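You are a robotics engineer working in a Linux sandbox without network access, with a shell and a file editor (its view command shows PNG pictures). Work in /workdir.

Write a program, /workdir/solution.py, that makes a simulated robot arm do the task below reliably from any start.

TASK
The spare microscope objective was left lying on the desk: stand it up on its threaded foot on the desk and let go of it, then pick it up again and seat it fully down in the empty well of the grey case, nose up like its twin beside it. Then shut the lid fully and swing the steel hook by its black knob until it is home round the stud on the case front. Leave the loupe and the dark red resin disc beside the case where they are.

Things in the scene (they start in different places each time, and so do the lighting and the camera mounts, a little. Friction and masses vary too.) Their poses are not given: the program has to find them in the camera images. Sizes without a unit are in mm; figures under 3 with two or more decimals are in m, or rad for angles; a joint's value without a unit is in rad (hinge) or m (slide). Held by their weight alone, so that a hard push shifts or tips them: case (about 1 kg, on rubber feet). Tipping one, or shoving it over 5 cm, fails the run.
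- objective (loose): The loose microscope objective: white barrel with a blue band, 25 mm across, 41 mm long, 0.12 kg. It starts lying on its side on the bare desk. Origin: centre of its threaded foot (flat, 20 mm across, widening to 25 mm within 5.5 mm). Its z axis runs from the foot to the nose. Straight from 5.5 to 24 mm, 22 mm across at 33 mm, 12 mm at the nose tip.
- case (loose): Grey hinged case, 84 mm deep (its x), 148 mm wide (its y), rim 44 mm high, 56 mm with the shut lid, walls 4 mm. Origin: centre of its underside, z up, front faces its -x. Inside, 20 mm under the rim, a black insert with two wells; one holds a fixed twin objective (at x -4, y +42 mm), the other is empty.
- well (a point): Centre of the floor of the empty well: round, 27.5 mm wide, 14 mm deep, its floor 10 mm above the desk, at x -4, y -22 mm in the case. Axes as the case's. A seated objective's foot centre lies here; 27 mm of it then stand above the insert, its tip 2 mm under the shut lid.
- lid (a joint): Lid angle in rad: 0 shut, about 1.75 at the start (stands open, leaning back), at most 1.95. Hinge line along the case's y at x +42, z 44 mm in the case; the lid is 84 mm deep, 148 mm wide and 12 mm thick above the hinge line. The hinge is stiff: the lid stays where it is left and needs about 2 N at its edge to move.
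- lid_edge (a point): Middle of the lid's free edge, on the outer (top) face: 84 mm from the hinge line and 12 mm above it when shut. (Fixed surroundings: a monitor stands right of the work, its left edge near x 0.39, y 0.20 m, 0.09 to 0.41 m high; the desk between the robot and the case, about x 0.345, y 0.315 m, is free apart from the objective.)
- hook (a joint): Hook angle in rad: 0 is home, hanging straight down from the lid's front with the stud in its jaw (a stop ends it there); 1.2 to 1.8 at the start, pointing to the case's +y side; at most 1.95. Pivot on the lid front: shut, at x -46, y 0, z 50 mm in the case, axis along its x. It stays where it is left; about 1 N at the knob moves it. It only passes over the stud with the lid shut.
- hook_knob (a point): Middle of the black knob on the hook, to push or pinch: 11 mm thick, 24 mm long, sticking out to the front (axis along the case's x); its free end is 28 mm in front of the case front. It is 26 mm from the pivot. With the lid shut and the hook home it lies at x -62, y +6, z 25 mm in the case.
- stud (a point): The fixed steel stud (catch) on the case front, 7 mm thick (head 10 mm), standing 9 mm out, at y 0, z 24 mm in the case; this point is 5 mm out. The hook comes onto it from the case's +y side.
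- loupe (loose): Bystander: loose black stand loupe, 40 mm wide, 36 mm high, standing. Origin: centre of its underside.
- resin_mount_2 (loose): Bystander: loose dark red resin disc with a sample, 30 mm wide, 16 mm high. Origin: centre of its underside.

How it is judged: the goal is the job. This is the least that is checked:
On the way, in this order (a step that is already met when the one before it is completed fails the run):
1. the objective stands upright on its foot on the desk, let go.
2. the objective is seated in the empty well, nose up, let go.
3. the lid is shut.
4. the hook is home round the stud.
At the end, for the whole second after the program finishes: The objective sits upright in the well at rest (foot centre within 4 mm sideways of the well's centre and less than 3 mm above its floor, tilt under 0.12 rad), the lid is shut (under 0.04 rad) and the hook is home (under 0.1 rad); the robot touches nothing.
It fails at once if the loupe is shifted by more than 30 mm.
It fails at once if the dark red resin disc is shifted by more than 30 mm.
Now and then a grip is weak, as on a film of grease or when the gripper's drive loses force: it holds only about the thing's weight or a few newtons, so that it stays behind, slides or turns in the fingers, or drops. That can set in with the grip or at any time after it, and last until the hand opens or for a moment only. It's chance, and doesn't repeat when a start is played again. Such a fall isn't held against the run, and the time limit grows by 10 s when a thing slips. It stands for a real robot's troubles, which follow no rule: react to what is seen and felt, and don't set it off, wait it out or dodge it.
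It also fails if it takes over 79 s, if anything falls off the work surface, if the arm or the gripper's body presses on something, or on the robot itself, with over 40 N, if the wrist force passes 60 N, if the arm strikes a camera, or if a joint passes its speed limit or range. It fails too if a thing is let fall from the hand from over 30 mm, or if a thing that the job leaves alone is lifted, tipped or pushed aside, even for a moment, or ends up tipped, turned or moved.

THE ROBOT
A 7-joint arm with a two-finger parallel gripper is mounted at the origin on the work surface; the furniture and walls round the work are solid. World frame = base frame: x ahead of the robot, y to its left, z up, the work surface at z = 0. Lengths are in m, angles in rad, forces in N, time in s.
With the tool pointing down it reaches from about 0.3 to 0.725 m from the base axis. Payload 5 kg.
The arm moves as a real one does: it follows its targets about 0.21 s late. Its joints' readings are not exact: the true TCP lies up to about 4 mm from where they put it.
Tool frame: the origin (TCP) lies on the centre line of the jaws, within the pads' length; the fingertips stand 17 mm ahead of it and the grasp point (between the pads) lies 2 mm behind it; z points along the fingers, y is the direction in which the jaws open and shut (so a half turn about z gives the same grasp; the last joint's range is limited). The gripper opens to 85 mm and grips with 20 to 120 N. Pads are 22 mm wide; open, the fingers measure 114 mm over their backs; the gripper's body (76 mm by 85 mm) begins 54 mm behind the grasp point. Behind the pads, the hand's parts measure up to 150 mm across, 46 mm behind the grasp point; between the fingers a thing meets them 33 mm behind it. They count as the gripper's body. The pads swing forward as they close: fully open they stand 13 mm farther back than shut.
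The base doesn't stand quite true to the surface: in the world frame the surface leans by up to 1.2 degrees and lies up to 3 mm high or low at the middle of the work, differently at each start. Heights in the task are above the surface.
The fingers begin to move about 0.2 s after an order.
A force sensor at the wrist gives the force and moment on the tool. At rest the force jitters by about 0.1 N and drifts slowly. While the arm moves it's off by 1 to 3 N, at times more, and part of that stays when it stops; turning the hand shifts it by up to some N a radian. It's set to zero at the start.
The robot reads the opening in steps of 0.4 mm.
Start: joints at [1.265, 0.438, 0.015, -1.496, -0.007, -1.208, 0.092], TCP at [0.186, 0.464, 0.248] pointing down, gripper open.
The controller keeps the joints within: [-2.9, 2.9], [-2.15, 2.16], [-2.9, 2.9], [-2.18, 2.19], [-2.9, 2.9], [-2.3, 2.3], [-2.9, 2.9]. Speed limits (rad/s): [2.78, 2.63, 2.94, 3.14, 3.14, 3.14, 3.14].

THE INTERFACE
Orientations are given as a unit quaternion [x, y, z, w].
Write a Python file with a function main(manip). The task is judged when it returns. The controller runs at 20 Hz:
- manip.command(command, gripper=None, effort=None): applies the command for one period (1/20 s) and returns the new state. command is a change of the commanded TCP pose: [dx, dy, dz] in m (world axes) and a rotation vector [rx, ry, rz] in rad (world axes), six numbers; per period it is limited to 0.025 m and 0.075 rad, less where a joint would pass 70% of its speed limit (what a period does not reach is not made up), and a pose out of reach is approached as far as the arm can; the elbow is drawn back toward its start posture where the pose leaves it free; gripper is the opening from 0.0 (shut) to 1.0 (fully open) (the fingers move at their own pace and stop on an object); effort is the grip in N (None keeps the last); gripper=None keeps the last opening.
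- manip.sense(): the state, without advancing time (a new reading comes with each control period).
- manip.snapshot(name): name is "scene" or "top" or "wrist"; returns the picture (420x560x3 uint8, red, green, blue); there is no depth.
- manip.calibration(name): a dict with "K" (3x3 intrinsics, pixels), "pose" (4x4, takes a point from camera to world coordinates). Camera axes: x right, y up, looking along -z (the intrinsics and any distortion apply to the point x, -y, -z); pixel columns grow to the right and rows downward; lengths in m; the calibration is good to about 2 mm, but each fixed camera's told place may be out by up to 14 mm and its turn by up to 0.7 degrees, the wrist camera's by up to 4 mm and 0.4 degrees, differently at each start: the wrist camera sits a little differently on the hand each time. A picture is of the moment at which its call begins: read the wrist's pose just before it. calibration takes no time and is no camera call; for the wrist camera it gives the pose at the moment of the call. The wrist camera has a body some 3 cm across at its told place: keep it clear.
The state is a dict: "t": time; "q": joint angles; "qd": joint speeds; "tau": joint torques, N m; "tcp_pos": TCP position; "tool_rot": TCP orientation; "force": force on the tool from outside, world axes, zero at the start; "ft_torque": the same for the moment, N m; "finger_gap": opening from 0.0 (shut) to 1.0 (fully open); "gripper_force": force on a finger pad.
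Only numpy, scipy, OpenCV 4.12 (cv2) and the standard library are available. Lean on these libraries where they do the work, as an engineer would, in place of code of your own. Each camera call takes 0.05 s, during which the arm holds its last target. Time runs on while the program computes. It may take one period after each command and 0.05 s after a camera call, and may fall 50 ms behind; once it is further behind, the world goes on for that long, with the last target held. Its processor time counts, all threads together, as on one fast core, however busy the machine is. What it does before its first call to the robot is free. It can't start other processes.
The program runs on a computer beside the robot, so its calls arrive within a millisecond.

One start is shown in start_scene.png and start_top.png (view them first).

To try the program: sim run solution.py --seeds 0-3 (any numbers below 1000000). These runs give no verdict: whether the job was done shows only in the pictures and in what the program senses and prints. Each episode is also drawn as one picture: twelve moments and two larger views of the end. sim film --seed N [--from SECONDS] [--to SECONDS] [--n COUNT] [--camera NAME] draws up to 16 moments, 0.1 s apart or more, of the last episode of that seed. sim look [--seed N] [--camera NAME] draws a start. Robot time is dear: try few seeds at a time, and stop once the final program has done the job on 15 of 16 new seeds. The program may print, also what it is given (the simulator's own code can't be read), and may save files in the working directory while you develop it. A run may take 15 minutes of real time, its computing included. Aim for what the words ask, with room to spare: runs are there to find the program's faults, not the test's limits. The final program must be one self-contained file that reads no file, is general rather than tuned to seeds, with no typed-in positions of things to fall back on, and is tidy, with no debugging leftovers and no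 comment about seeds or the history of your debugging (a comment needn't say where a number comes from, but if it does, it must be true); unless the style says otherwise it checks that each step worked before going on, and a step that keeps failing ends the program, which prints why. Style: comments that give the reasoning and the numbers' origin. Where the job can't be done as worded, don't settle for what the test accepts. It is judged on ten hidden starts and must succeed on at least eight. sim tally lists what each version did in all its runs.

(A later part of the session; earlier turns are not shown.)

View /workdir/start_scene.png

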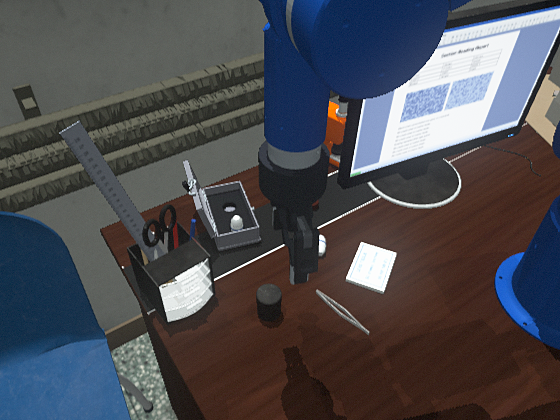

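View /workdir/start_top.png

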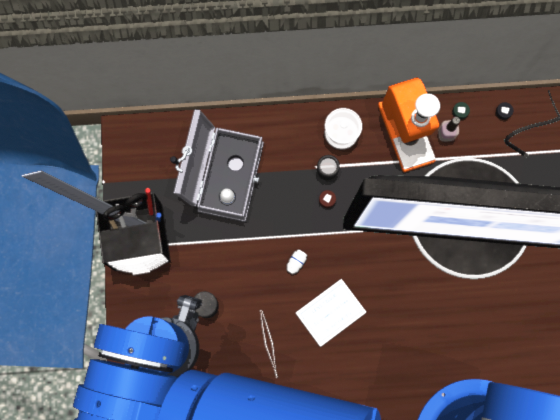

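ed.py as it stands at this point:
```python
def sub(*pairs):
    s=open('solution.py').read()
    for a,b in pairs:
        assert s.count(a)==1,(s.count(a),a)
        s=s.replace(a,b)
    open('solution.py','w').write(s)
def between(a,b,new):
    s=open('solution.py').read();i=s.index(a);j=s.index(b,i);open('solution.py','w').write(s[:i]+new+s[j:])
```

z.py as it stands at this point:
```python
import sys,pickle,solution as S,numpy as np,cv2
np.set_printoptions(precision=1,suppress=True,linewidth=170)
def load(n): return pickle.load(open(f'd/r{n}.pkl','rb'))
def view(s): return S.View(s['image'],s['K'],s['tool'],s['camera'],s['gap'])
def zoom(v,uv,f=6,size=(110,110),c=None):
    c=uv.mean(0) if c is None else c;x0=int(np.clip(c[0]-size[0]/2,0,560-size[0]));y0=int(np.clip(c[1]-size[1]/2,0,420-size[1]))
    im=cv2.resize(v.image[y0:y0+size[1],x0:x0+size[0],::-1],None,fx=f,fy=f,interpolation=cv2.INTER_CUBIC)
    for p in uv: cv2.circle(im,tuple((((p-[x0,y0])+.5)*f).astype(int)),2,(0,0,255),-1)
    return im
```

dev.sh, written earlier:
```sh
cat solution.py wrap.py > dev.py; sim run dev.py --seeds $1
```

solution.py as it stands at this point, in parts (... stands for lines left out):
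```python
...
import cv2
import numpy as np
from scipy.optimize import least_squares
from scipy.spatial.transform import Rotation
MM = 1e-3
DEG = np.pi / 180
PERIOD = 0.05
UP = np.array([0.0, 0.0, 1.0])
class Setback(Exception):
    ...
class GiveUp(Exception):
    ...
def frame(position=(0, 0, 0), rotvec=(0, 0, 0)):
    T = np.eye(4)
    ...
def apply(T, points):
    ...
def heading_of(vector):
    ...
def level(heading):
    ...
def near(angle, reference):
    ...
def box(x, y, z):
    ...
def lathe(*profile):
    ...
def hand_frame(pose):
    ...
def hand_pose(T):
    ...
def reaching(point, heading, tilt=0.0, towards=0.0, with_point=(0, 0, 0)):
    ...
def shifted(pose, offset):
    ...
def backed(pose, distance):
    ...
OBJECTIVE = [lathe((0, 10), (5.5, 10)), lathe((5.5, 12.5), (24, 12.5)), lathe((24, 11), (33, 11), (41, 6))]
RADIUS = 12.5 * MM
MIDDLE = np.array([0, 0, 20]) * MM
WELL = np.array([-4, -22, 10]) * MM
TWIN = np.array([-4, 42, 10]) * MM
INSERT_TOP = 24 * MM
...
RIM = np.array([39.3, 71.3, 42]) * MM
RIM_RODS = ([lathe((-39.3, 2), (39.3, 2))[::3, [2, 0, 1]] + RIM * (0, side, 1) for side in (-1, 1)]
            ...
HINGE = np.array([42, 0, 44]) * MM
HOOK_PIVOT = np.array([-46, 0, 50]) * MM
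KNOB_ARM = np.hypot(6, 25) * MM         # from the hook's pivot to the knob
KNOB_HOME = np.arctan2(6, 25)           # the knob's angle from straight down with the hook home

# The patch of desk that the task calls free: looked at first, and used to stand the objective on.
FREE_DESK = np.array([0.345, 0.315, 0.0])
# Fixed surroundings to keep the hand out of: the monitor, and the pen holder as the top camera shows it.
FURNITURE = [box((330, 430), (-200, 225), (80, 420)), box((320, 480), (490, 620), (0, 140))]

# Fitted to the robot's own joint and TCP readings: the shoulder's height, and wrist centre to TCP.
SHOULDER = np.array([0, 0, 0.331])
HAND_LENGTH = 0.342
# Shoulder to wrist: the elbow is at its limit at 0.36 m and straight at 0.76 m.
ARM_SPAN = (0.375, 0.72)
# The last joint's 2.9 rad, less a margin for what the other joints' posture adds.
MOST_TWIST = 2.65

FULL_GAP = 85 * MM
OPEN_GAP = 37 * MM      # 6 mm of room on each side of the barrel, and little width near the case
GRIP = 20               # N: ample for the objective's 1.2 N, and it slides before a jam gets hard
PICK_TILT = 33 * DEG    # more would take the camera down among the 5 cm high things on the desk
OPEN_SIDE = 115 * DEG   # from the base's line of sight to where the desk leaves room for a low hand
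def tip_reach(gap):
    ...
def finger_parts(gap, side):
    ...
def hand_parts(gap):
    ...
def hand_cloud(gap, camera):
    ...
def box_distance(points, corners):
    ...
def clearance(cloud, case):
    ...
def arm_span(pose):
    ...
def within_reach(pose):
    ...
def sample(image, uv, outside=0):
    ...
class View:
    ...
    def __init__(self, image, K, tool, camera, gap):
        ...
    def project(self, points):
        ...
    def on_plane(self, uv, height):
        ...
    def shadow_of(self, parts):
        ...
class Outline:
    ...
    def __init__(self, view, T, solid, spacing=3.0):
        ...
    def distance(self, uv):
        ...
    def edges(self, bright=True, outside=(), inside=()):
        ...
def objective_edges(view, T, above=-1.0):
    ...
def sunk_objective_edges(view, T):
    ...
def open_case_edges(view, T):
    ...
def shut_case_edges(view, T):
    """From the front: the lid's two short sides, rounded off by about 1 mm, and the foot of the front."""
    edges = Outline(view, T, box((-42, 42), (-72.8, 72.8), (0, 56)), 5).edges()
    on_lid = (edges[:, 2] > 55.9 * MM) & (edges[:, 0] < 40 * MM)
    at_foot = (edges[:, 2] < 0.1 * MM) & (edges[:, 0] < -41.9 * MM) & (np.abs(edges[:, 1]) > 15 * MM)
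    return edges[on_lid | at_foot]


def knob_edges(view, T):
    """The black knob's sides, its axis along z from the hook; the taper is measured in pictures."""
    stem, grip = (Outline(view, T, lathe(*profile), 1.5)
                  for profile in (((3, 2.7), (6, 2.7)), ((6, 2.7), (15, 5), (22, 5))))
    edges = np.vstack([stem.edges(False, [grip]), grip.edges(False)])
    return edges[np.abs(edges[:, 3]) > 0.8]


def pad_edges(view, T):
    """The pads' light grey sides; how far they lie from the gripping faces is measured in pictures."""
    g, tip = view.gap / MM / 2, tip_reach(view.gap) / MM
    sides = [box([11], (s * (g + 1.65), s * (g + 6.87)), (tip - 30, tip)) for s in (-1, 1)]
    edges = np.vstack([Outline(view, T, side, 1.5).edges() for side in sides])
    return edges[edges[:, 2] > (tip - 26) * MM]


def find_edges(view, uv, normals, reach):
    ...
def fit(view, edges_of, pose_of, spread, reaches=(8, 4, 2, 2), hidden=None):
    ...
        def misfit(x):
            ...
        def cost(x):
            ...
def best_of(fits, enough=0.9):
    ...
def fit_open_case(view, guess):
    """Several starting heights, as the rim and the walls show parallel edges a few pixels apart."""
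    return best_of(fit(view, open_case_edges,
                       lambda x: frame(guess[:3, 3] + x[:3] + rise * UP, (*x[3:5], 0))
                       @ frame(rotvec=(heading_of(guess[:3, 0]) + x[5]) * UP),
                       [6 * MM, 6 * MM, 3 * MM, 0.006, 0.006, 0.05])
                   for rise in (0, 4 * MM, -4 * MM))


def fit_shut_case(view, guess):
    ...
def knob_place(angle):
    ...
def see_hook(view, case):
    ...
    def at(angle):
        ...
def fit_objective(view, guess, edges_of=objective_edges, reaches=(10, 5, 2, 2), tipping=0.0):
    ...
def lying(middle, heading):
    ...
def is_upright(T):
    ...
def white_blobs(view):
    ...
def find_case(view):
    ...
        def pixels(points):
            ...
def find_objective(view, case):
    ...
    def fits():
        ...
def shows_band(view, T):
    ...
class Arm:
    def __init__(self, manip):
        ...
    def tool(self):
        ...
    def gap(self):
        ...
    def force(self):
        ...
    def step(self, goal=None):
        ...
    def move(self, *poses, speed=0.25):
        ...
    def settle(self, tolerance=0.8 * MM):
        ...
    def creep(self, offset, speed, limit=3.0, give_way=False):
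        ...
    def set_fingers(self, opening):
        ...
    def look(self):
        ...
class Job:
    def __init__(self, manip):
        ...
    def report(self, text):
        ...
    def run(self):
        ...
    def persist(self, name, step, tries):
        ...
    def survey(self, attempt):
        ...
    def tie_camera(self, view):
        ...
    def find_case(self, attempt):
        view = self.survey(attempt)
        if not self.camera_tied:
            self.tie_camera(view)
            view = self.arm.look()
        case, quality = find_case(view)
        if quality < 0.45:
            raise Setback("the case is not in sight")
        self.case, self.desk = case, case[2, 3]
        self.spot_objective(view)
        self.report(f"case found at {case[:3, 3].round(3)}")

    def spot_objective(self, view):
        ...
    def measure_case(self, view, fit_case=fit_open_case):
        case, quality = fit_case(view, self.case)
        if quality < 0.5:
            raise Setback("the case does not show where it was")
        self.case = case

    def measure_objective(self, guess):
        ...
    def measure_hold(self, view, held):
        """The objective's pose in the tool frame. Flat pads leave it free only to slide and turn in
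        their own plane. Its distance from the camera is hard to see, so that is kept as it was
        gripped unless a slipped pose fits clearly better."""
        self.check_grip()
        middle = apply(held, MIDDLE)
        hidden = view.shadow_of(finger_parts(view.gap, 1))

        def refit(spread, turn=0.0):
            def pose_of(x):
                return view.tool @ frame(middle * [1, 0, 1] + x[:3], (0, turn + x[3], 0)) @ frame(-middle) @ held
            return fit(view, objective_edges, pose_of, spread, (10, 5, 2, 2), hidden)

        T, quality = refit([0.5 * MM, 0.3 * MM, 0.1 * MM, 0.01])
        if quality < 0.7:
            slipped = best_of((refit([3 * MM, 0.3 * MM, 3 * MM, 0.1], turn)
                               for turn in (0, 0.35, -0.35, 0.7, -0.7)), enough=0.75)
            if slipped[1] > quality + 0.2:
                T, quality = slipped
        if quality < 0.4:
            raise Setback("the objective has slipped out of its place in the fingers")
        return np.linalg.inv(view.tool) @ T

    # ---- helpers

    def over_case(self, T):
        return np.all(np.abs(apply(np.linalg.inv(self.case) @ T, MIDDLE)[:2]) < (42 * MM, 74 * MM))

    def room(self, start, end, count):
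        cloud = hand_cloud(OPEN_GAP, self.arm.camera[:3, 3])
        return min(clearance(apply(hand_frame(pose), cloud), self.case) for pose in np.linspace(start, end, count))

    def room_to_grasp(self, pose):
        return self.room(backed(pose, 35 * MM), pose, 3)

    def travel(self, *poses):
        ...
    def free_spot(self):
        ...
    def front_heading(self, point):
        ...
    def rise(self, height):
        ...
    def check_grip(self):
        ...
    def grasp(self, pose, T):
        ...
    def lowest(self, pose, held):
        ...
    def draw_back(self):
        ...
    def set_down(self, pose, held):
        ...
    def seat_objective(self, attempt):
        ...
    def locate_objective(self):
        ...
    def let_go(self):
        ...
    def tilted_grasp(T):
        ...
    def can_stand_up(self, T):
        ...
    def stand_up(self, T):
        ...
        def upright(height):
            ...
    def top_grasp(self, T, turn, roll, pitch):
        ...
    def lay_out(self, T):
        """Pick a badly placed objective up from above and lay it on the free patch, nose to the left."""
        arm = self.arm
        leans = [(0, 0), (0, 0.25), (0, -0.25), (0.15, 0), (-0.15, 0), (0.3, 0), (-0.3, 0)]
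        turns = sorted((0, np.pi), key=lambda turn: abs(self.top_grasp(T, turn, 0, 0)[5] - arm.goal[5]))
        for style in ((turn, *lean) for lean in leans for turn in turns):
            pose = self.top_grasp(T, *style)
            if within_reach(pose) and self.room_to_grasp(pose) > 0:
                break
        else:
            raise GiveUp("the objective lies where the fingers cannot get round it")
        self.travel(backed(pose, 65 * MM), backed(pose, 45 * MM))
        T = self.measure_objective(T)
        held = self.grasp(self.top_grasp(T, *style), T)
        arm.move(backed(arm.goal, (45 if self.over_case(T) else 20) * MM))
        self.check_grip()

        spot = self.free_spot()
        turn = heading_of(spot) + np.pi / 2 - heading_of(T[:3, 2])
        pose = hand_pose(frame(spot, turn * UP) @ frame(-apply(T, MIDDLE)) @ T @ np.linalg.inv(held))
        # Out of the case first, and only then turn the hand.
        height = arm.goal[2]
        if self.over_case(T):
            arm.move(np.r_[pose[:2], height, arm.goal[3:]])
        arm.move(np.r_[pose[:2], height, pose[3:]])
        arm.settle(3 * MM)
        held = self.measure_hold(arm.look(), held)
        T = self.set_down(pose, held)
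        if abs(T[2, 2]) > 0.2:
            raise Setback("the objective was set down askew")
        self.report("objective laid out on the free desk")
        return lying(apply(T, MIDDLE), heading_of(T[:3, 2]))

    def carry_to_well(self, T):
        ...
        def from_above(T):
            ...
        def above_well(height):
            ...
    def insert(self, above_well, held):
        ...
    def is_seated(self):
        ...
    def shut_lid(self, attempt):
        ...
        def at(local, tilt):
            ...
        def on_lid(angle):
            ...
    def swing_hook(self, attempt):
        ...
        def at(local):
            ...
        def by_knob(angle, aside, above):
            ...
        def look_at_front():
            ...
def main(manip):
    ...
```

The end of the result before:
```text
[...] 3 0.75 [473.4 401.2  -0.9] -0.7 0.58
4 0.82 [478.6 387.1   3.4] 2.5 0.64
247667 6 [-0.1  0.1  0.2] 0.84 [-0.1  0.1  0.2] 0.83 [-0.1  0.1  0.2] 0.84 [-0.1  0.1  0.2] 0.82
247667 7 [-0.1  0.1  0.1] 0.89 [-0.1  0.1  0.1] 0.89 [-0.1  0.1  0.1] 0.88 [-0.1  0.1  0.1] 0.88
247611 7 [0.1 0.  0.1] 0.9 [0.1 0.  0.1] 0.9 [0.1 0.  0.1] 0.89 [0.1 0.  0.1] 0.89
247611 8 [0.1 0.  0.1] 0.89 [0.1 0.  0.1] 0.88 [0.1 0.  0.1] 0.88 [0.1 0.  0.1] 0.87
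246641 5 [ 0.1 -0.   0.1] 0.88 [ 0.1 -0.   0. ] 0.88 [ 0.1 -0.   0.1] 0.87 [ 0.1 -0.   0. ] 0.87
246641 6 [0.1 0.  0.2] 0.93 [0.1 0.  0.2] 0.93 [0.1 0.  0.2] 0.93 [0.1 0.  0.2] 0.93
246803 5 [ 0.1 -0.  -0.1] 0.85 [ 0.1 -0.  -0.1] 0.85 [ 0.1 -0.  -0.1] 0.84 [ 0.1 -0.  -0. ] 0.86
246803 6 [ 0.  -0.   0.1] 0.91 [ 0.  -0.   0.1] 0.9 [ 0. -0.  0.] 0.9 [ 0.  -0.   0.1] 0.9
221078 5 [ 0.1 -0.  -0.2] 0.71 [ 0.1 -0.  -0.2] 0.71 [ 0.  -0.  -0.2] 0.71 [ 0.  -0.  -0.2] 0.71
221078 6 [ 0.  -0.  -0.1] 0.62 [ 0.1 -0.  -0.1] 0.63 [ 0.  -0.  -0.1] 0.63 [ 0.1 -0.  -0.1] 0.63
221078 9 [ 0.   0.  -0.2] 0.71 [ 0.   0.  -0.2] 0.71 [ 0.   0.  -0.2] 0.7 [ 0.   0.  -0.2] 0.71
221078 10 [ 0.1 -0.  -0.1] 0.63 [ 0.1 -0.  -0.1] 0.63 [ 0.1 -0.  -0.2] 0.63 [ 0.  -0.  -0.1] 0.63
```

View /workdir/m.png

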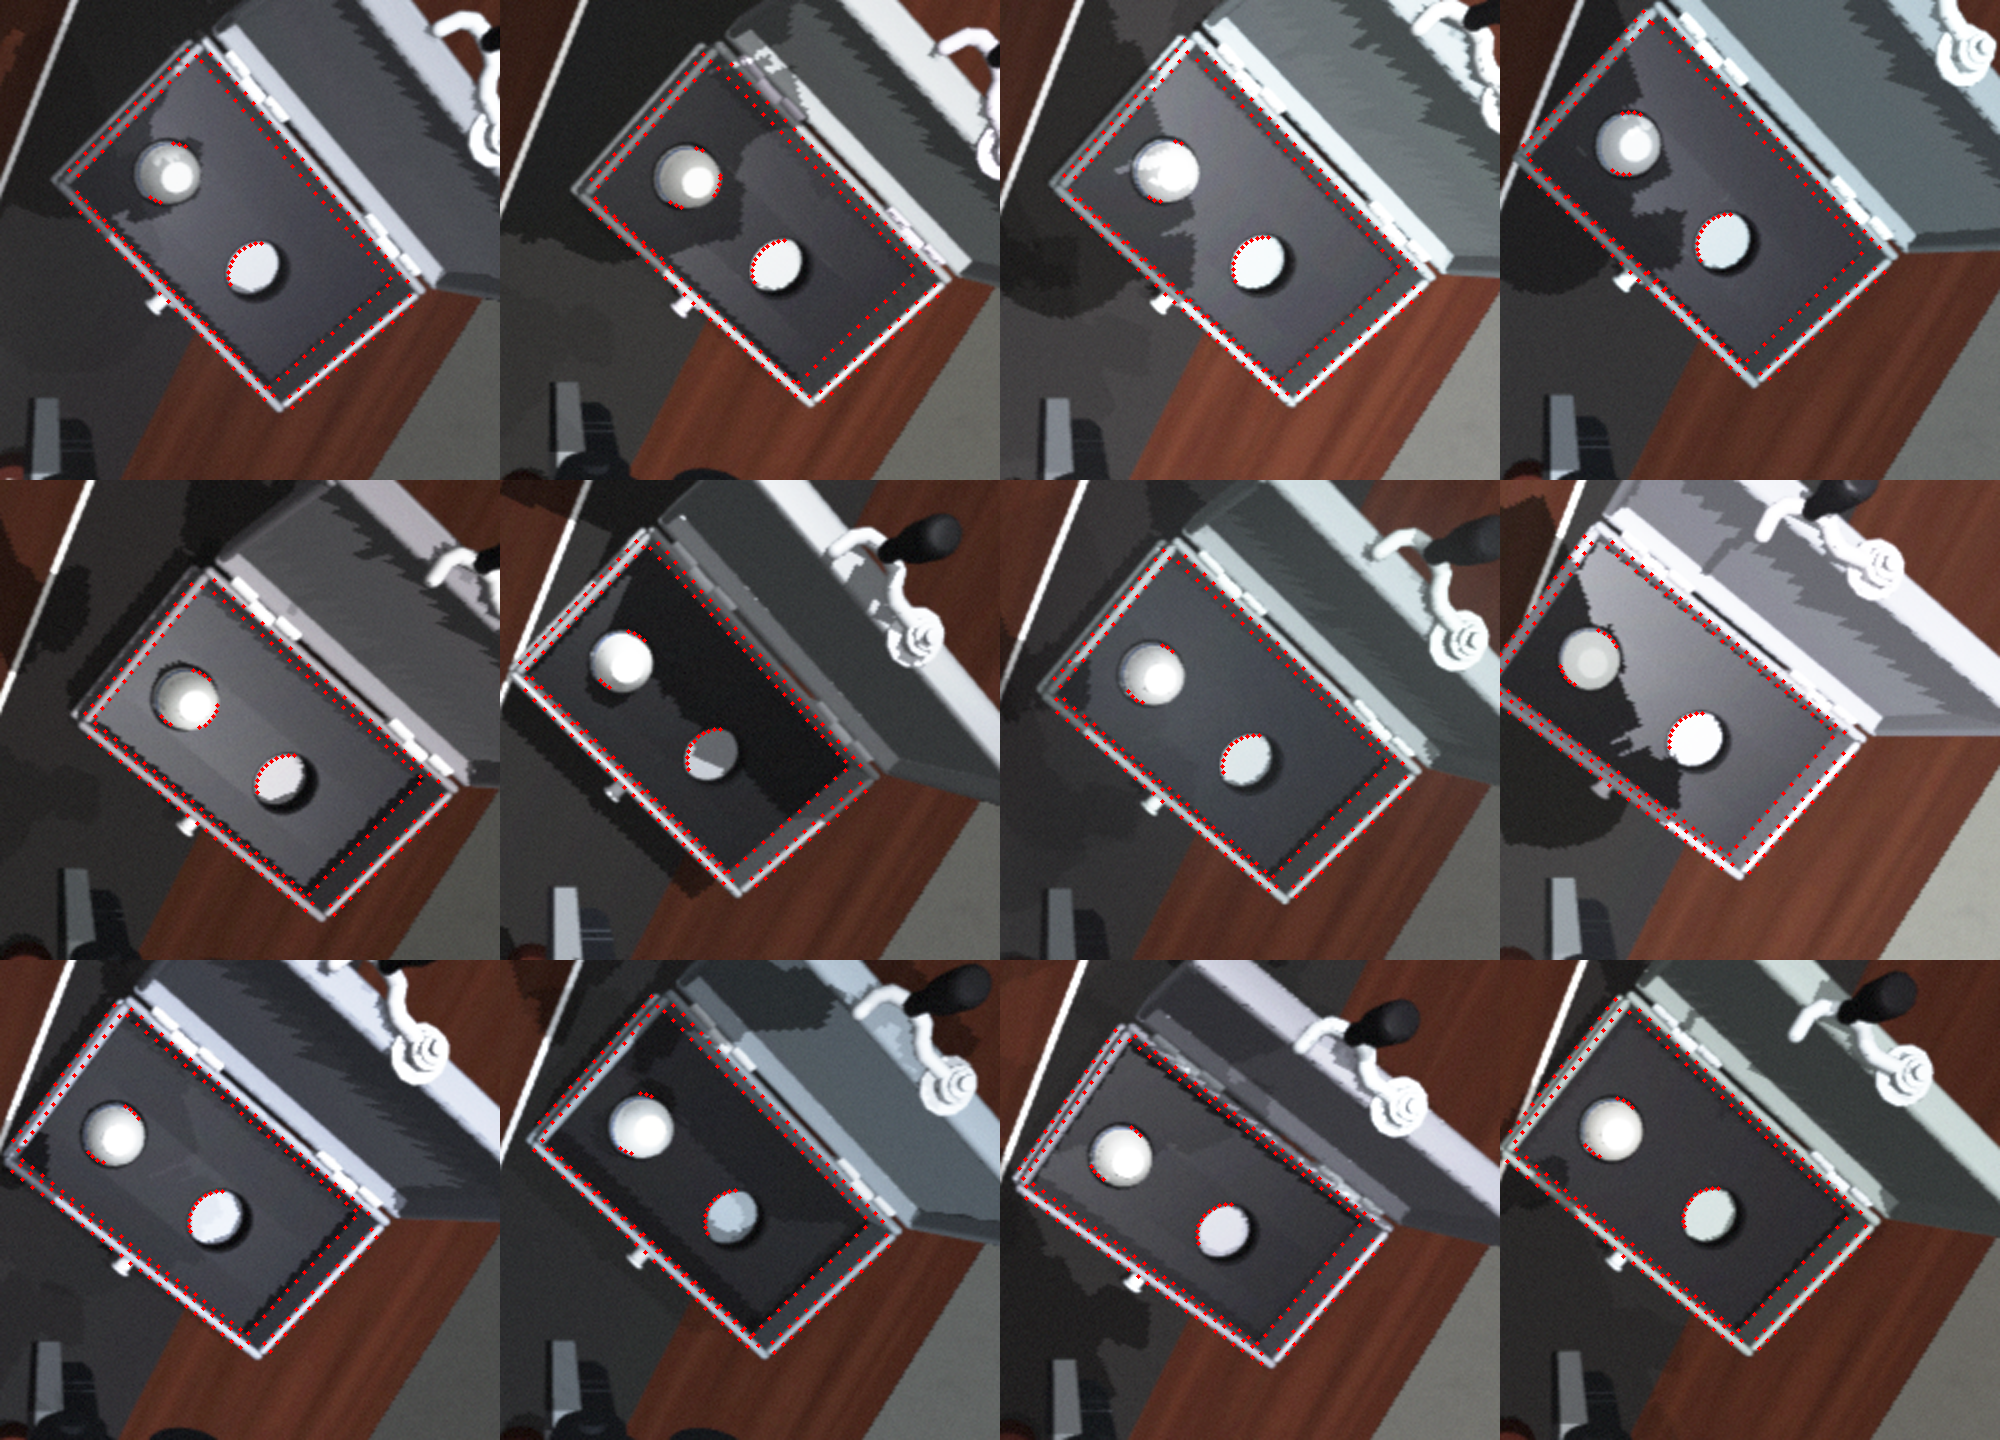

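```bash
cd /workdir; python3 - <<'E'
from ed import *
sub(("        if quality < 0.5:\n            raise Setback(\"the case does","        if quality < 0.4:\n            raise Setback(\"the case does"),
("        if quality < 0.45:\n            raise Setback(\"the case is not","        if quality < 0.42:\n            raise Setback(\"the case is not"),
("                   for rise in (0, 4 * MM, -4 * MM))","                   for rise in (0, -4 * MM, 4 * MM))"))
E
sh dev.sh 15,24,27,30,31,35
```

```text
seed 15: ran (45.66 s, 0.96 s of it while the program computed)
  peaks (forces smoothed over 0.04 s; joint_speed as a share of its limit): {'wrist_N': 23.23, 'joint_speed': 0.37}
  printed:
      1.8 s  case found at [ 0.482  0.397 -0.   ]
     16.9 s  objective stands on its foot
     26.0 s  foot felt -0.3 mm above the well's floor as seen
     27.4 s  objective seated, seen [-0.8  1.1  0.7] mm from where the twin says it belongs
     34.2 s  lid shut, felt 1.0 mm above its shut height
     44.2 s  hook's stop felt -0.3 mm short of its place; knob seen at 0.22 rad on 33% of its outline
     44.2 s  done
    saved 290957
seed 24: ran (46.45 s, 0.75 s of it while the program computed)
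  peaks (forces smoothed over 0.04 s; joint_speed as a share of its limit): {'wrist_N': 22.78, 'joint_speed': 0.38}
  printed:
      1.8 s  case found at [0.462 0.391 0.004]
     17.4 s  objective stands on its foot
     26.4 s  foot felt -1.0 mm above the well's floor as seen
     27.9 s  objective seated, seen [-0.3  1.2  0. ] mm from where the twin says it belongs
     34.7 s  lid shut, felt 0.5 mm above its shut height
     45.0 s  hook's stop felt -0.1 mm short of its place; knob seen at 0.02 rad on 68% of its outline
     45.0 s  done
    saved 290243
seed 27: ran (46.84 s, 0.59 s of it while the program computed)
  peaks (forces smoothed over 0.04 s; joint_speed as a share of its limit): {'wrist_N': 22.39, 'joint_speed': 0.39}
  printed:
      1.8 s  case found at [0.483 0.389 0.005]
     17.1 s  objective stands on its foot
     26.1 s  foot felt -0.7 mm above the well's floor as seen
     27.5 s  objective seated, seen [-0.1  1.8  0. ] mm from where the twin says it belongs
     34.9 s  lid shut, felt 0.9 mm above its shut height
     45.4 s  hook's stop felt -0.9 mm short of its place; knob seen at 0.27 rad on 39% of its outline
     45.4 s  done
    saved 289840
seed 30: stopped at 8.25 s: the arm or the gripper's body pressed on something with over 40 N (arm wrist2 on monitor_c4) (8.25 s, 0.27 s of it while the program computed)
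  peaks (forces smoothed over 0.04 s; joint_speed as a share of its limit): {'wrist_N': 3.67, 'joint_speed': 0.37}
  printed:
      1.9 s  case found at [0.457 0.392 0.001]
seed 31: ran (45.41 s, 0.46 s of it while the program computed)
  peaks (forces smoothed over 0.04 s; joint_speed as a share of its limit): {'wrist_N': 9.27, 'joint_speed': 0.38}
  printed:
      1.8 s  case found at [0.494 0.383 0.005]
     16.4 s  objective stands on its foot
     25.3 s  foot felt 0.6 mm above the well's floor as seen
     26.7 s  objective seated, seen [-0.6  1.   1.7] mm from where the twin says it belongs
     33.6 s  lid shut, felt 1.4 mm above its shut height
     44.0 s  hook's stop felt -0.8 mm short of its place; knob seen at 0.38 rad on 42% of its outline
     44.0 s  done
    saved 291684
seed 35: ran (45.94 s, 0.74 s of it while the program computed)
  peaks (forces smoothed over 0.04 s; joint_speed as a share of its limit): {'wrist_N': 11.3, 'joint_speed': 0.38}
  printed:
      1.9 s  case found at [0.462 0.392 0.003]
     16.8 s  objective stands on its foot
     25.9 s  foot felt -0.3 mm above the well's floor as seen
     27.3 s  objective seated, seen [-0.   0.6 -0.6] mm from where the twin says it belongs
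     34.7 s  lid shut, felt 0.4 mm above its shut height
     44.5 s  hook's stop felt -0.0 mm short of its place; knob seen at 0.01 rad on 38% of its outline
     44.5 s  done
    saved 298213
seed 15 drawn, picture: /workdir/pics/film_50_15.png
seed 24 drawn, picture: /workdir/pics/film_50_24.png
seed 27 drawn, picture: /workdir/pics/film_50_27.png
seed 30 drawn, picture: /workdir/pics/film_50_30.png
seed 31 drawn, picture: /workdir/pics/film_50_31.png
seed 35 drawn, picture: /workdir/pics/film_50_35.png
6 run
```

```bash
cd /workdir; sim film --seed 30 --from 5 --to 8.25 --n 4 --camera top; sim film --seed 30 --from 5 --to 8.25 --n 4 --camera scene; python3 - <<'E'
from z import *
from solution import *
ims=[]
for n in (290957,289840,291684,298213,290243):
    r=load(n);k=len(r['shots'])-1;v=view(r['shots'][k]);C=[f for f in r['fits'] if 'shut' in f[1]][-1][2]
    K=C@frame(knob_place(0),(0,-np.pi/2,0));ims.append(zoom(v,v.project(apply(K,knob_edges(v,K)[:,:3])),5,(80,90)))
cv2.imwrite('m.png',np.hstack(ims))
E
ls -t pics | head -3
```

View /workdir/pics/film_50_30.png

View /workdir/m.png

```text
picture: /workdir/pics/part_0_30.png
picture: /workdir/pics/part_1_30.png
part_1_30.png
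part_0_30.png
film_50_35.png
```

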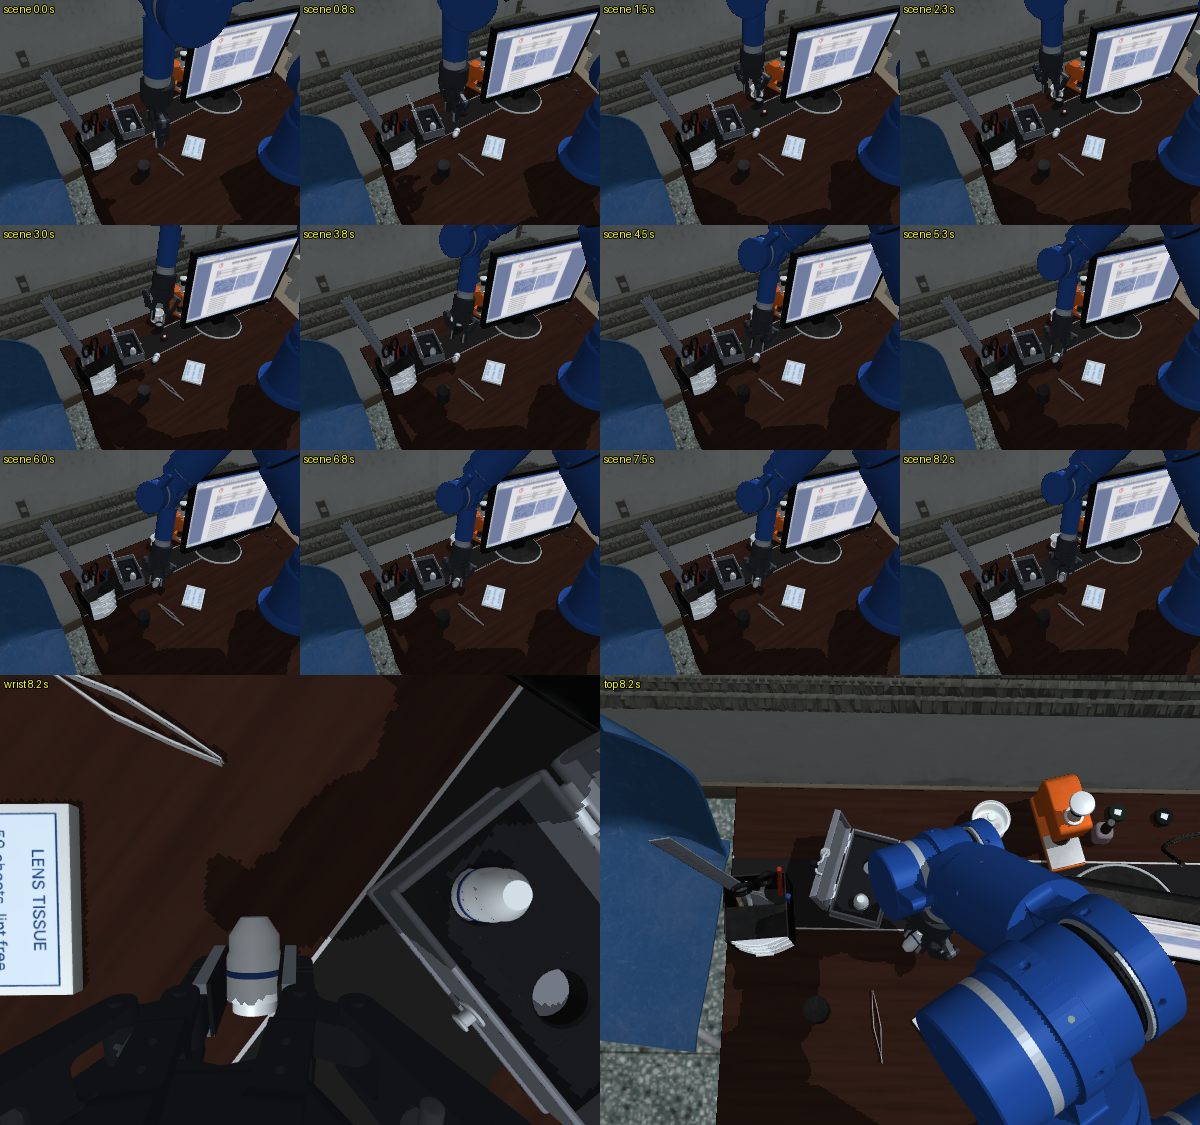

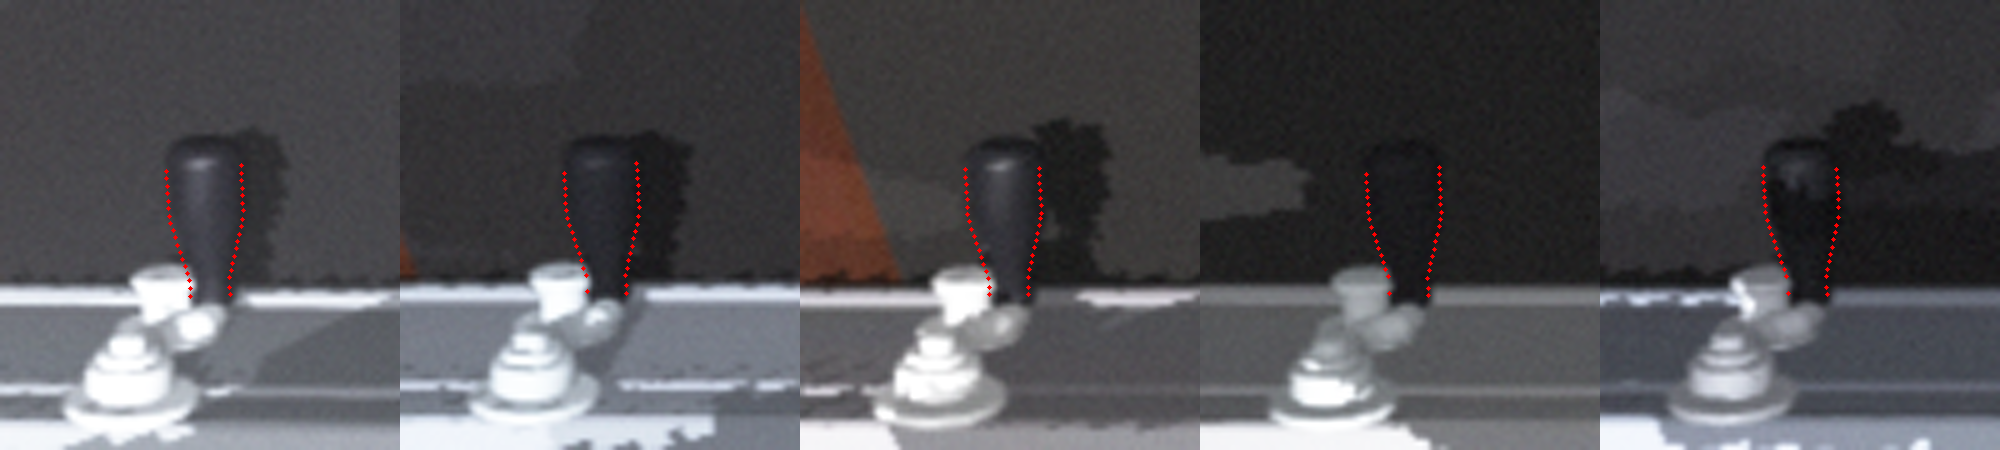

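```bash
cd /workdir; python3 - <<'E'
from ed import *
sub(("box((330, 430), (-200, 225), (80, 420))","box((350, 420), (-200, 212), (80, 420))"),
("HAND_LENGTH = 0.342\n","HAND_LENGTH = 0.342\nWRIST_RADIUS = 0.06     # of the arm behind the hand, judged from the pictures\n"),
("""        return min(clearance(apply(hand_frame(pose), cloud), self.case) for pose in np.linspace(start, end, count))
""","""        wrist = np.outer(np.linspace(-0.15, -HAND_LENGTH, 8), UP)
        return min(min(clearance(apply(T, cloud), self.case), clearance(apply(T, wrist), self.case) - WRIST_RADIUS)
                   for T in map(hand_frame, np.linspace(start, end, count)))
"""),
("    def room(self, start, end, count):\n","    def room(self, start, end, count):\n        \"\"\"The least clearance of the open hand and the wrist on the way between two poses.\"\"\"\n"),
("[(0, 0), (0, 0.25), (0, -0.25), (0.15, 0), (-0.15, 0), (0.3, 0), (-0.3, 0)]","[(0, 0), (0.15, 0), (-0.15, 0), (0, 0.25), (0, -0.25), (0.3, 0), (-0.3, 0)]"),
("self.room_to_grasp(pose) > 0:","self.room_to_grasp(pose) > 1 * MM:"),
("""        turn = heading_of(spot) + np.pi / 2 - heading_of(T[:3, 2])
        pose = hand_pose(frame(spot, turn * UP) @ frame(-apply(T, MIDDLE)) @ T @ np.linalg.inv(held))
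        # Out of the case first, and only then turn the hand.
        height = arm.goal[2]
        if self.over_case(T):
            arm.move(np.r_[pose[:2], height, arm.goal[3:]])
        arm.move(np.r_[pose[:2], height, pose[3:]])
""","""        nose_to_camera = held[0, 2] > 0
        heading = heading_of(spot) + (np.pi / 2 if nose_to_camera else -np.pi / 2)
        pose = reaching(spot, heading, with_point=apply(held, MIDDLE))
        # The hand is upright by the time it gets there, and turns only once it is away from the case.
        over = np.r_[pose[:2], arm.goal[2], pose[3:]]
        arm.move(np.r_[over[:5], arm.goal[5]], over)
"""),
("abs(T[2, 2]) > 0.2:","abs(T[2, 2]) > 0.3:"),
("return lying(apply(T, MIDDLE), heading_of(T[:3, 2]))","return lying(np.r_[apply(T, MIDDLE)[:2], self.desk + RADIUS], heading_of(T[:3, 2]))"))
between("def knob_edges(","def pad_edges",'''def knob_edges(view, T):
    """The sides of the black knob's stem, 5.4 mm thick in pictures, its axis along z. The stem shows
    against the case; the rest lies against the dark mat and is easily taken for its own shadow."""
    edges = Outline(view, T, lathe((2, 2.7), (7, 2.8)), 0.7).edges(bright=False)
    return edges[np.abs(edges[:, 3]) > 0.9]


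''')
E
cat > t9.py <<'E'
from z import *
from solution import *
np.set_printoptions(precision=1)
for n in (247667,247611,246641,246803,221078,290957,290243,289840,291684,298213):
    r=load(n);print(n,end=' ')
    for k,nm,T,q,h in r['fits']:
        if 'shut' in nm: print(np.round(see_hook(view(r['shots'][k]),T),2).tolist(),end=' ')
    C=[f for f in r['fits'] if 'open' in f[1]][-1][2];cam=r['shots'][-1]['camera'][:3,3];tl=[s['t'] for s in r['shots']][-2]
    wr=np.outer(np.linspace(-0.15, -HAND_LENGTH, 8), UP);o=[]
    for s,g,_ in r['log'][::3]:
        T=frame(s['tcp_pos'],Rotation.from_quat(s['tool_rot']).as_rotvec());cl=apply(T,hand_cloud(s['finger_gap']*.085,cam))
        o.append((s['t'],clearance(cl,C) if s['finger_gap']>.1 else 1,min(box_distance(cl,f) for f in FURNITURE),min(box_distance(apply(T,wr),f) for f in FURNITURE)-WRIST_RADIUS,abs(s['q'][6])))
    o=np.array(o);print('\n   ',[(round(o[:,j].min()*1e3,1).item(),round(o[o[:,j].argmin(),0],1).item()) for j in (1,2,3)],'early case',round(o[o[:,0]<15,1].min()*1e3,1),'q7',o[:,4].max().round(2))
    F=np.array([(l[0]['t'],np.linalg.norm(l[0]['force'])) for l in r['log']])
    print('    peaks',[(round(t,1).item(),round(f).__int__()) for i,(t,f) in enumerate(F) if f>9 and f==F[max(0,i-15):i+15,1].max()])
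E
python3 t9.py
```

```text
247667 [1.8, 0.92] [0.02, 0.7] [0.03, 0.7] [0.02, 0.8] 
    [(11.9, 27.8), (37.3, 9.8), (41.7, 17.4)] early case 37.3 q7 2.76
    peaks [(20.2, 24), (27.6, 11), (35.7, 13)]
247611 [1.62, 0.83] [0.0, 0.8] 
    [(12.7, 36.3), (29.6, 39.9), (25.8, 8.9)] early case 14.7 q7 2.79
    peaks [(10.3, 18), (35.8, 10), (43.4, 16)]
246641 [1.54, 0.83] [0.01, 0.75] 
    [(13.1, 26.4), (32.2, 8.4), (41.6, 15.4)] early case 32.2 q7 2.78
    peaks [(33.6, 14)]
246803 [1.2, 1.0] [0.02, 0.86] 
    [(5.4, 5.8), (27.9, 8.5), (33.2, 16.0)] early case 5.4 q7 2.74
    peaks [(25.9, 11), (33.7, 10)]
221078 [1.31, 0.45] [0.02, 0.81] 
    [(13.0, 25.1), (9.4, 48.3), (14.0, 15.4)] early case 19.8 q7 2.72
    peaks [(11.5, 14), (12.4, 16), (18.1, 29), (25.0, 10), (52.1, 13)]
290957 [1.78, 0.67] [0.03, 0.67] 
    [(12.0, 26.8), (39.4, 30.2), (41.3, 16.1)] early case 47.5 q7 2.79
    peaks [(18.8, 26), (26.2, 12), (34.0, 17)]
290243 [1.66, 1.0] [0.02, 0.75] 
    [(5.5, 6.2), (20.4, 30.6), (26.2, 16.5)] early case 5.5 q7 2.72
    peaks [(19.3, 25), (34.2, 11)]
289840 [1.77, 1.0] [0.02, 0.65] 
    [(5.7, 5.9), (14.3, 8.5), (28.1, 5.0)] early case 5.7 q7 2.74
    peaks [(19.0, 26), (26.3, 12), (34.4, 11)]
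291684 [1.34, 0.57] [0.03, 0.55] 
    [(12.6, 25.8), (23.4, 36.1), (32.2, 36.1)] early case 37.2 q7 2.71
    peaks [(25.5, 10), (33.1, 9)]
298213 [1.76, 1.0] [0.01, 0.9] 
    [(11.9, 26.7), (10.9, 30.0), (24.5, 15.9)] early case 56.7 q7 2.63
    peaks [(26.1, 12), (34.2, 10)]
```

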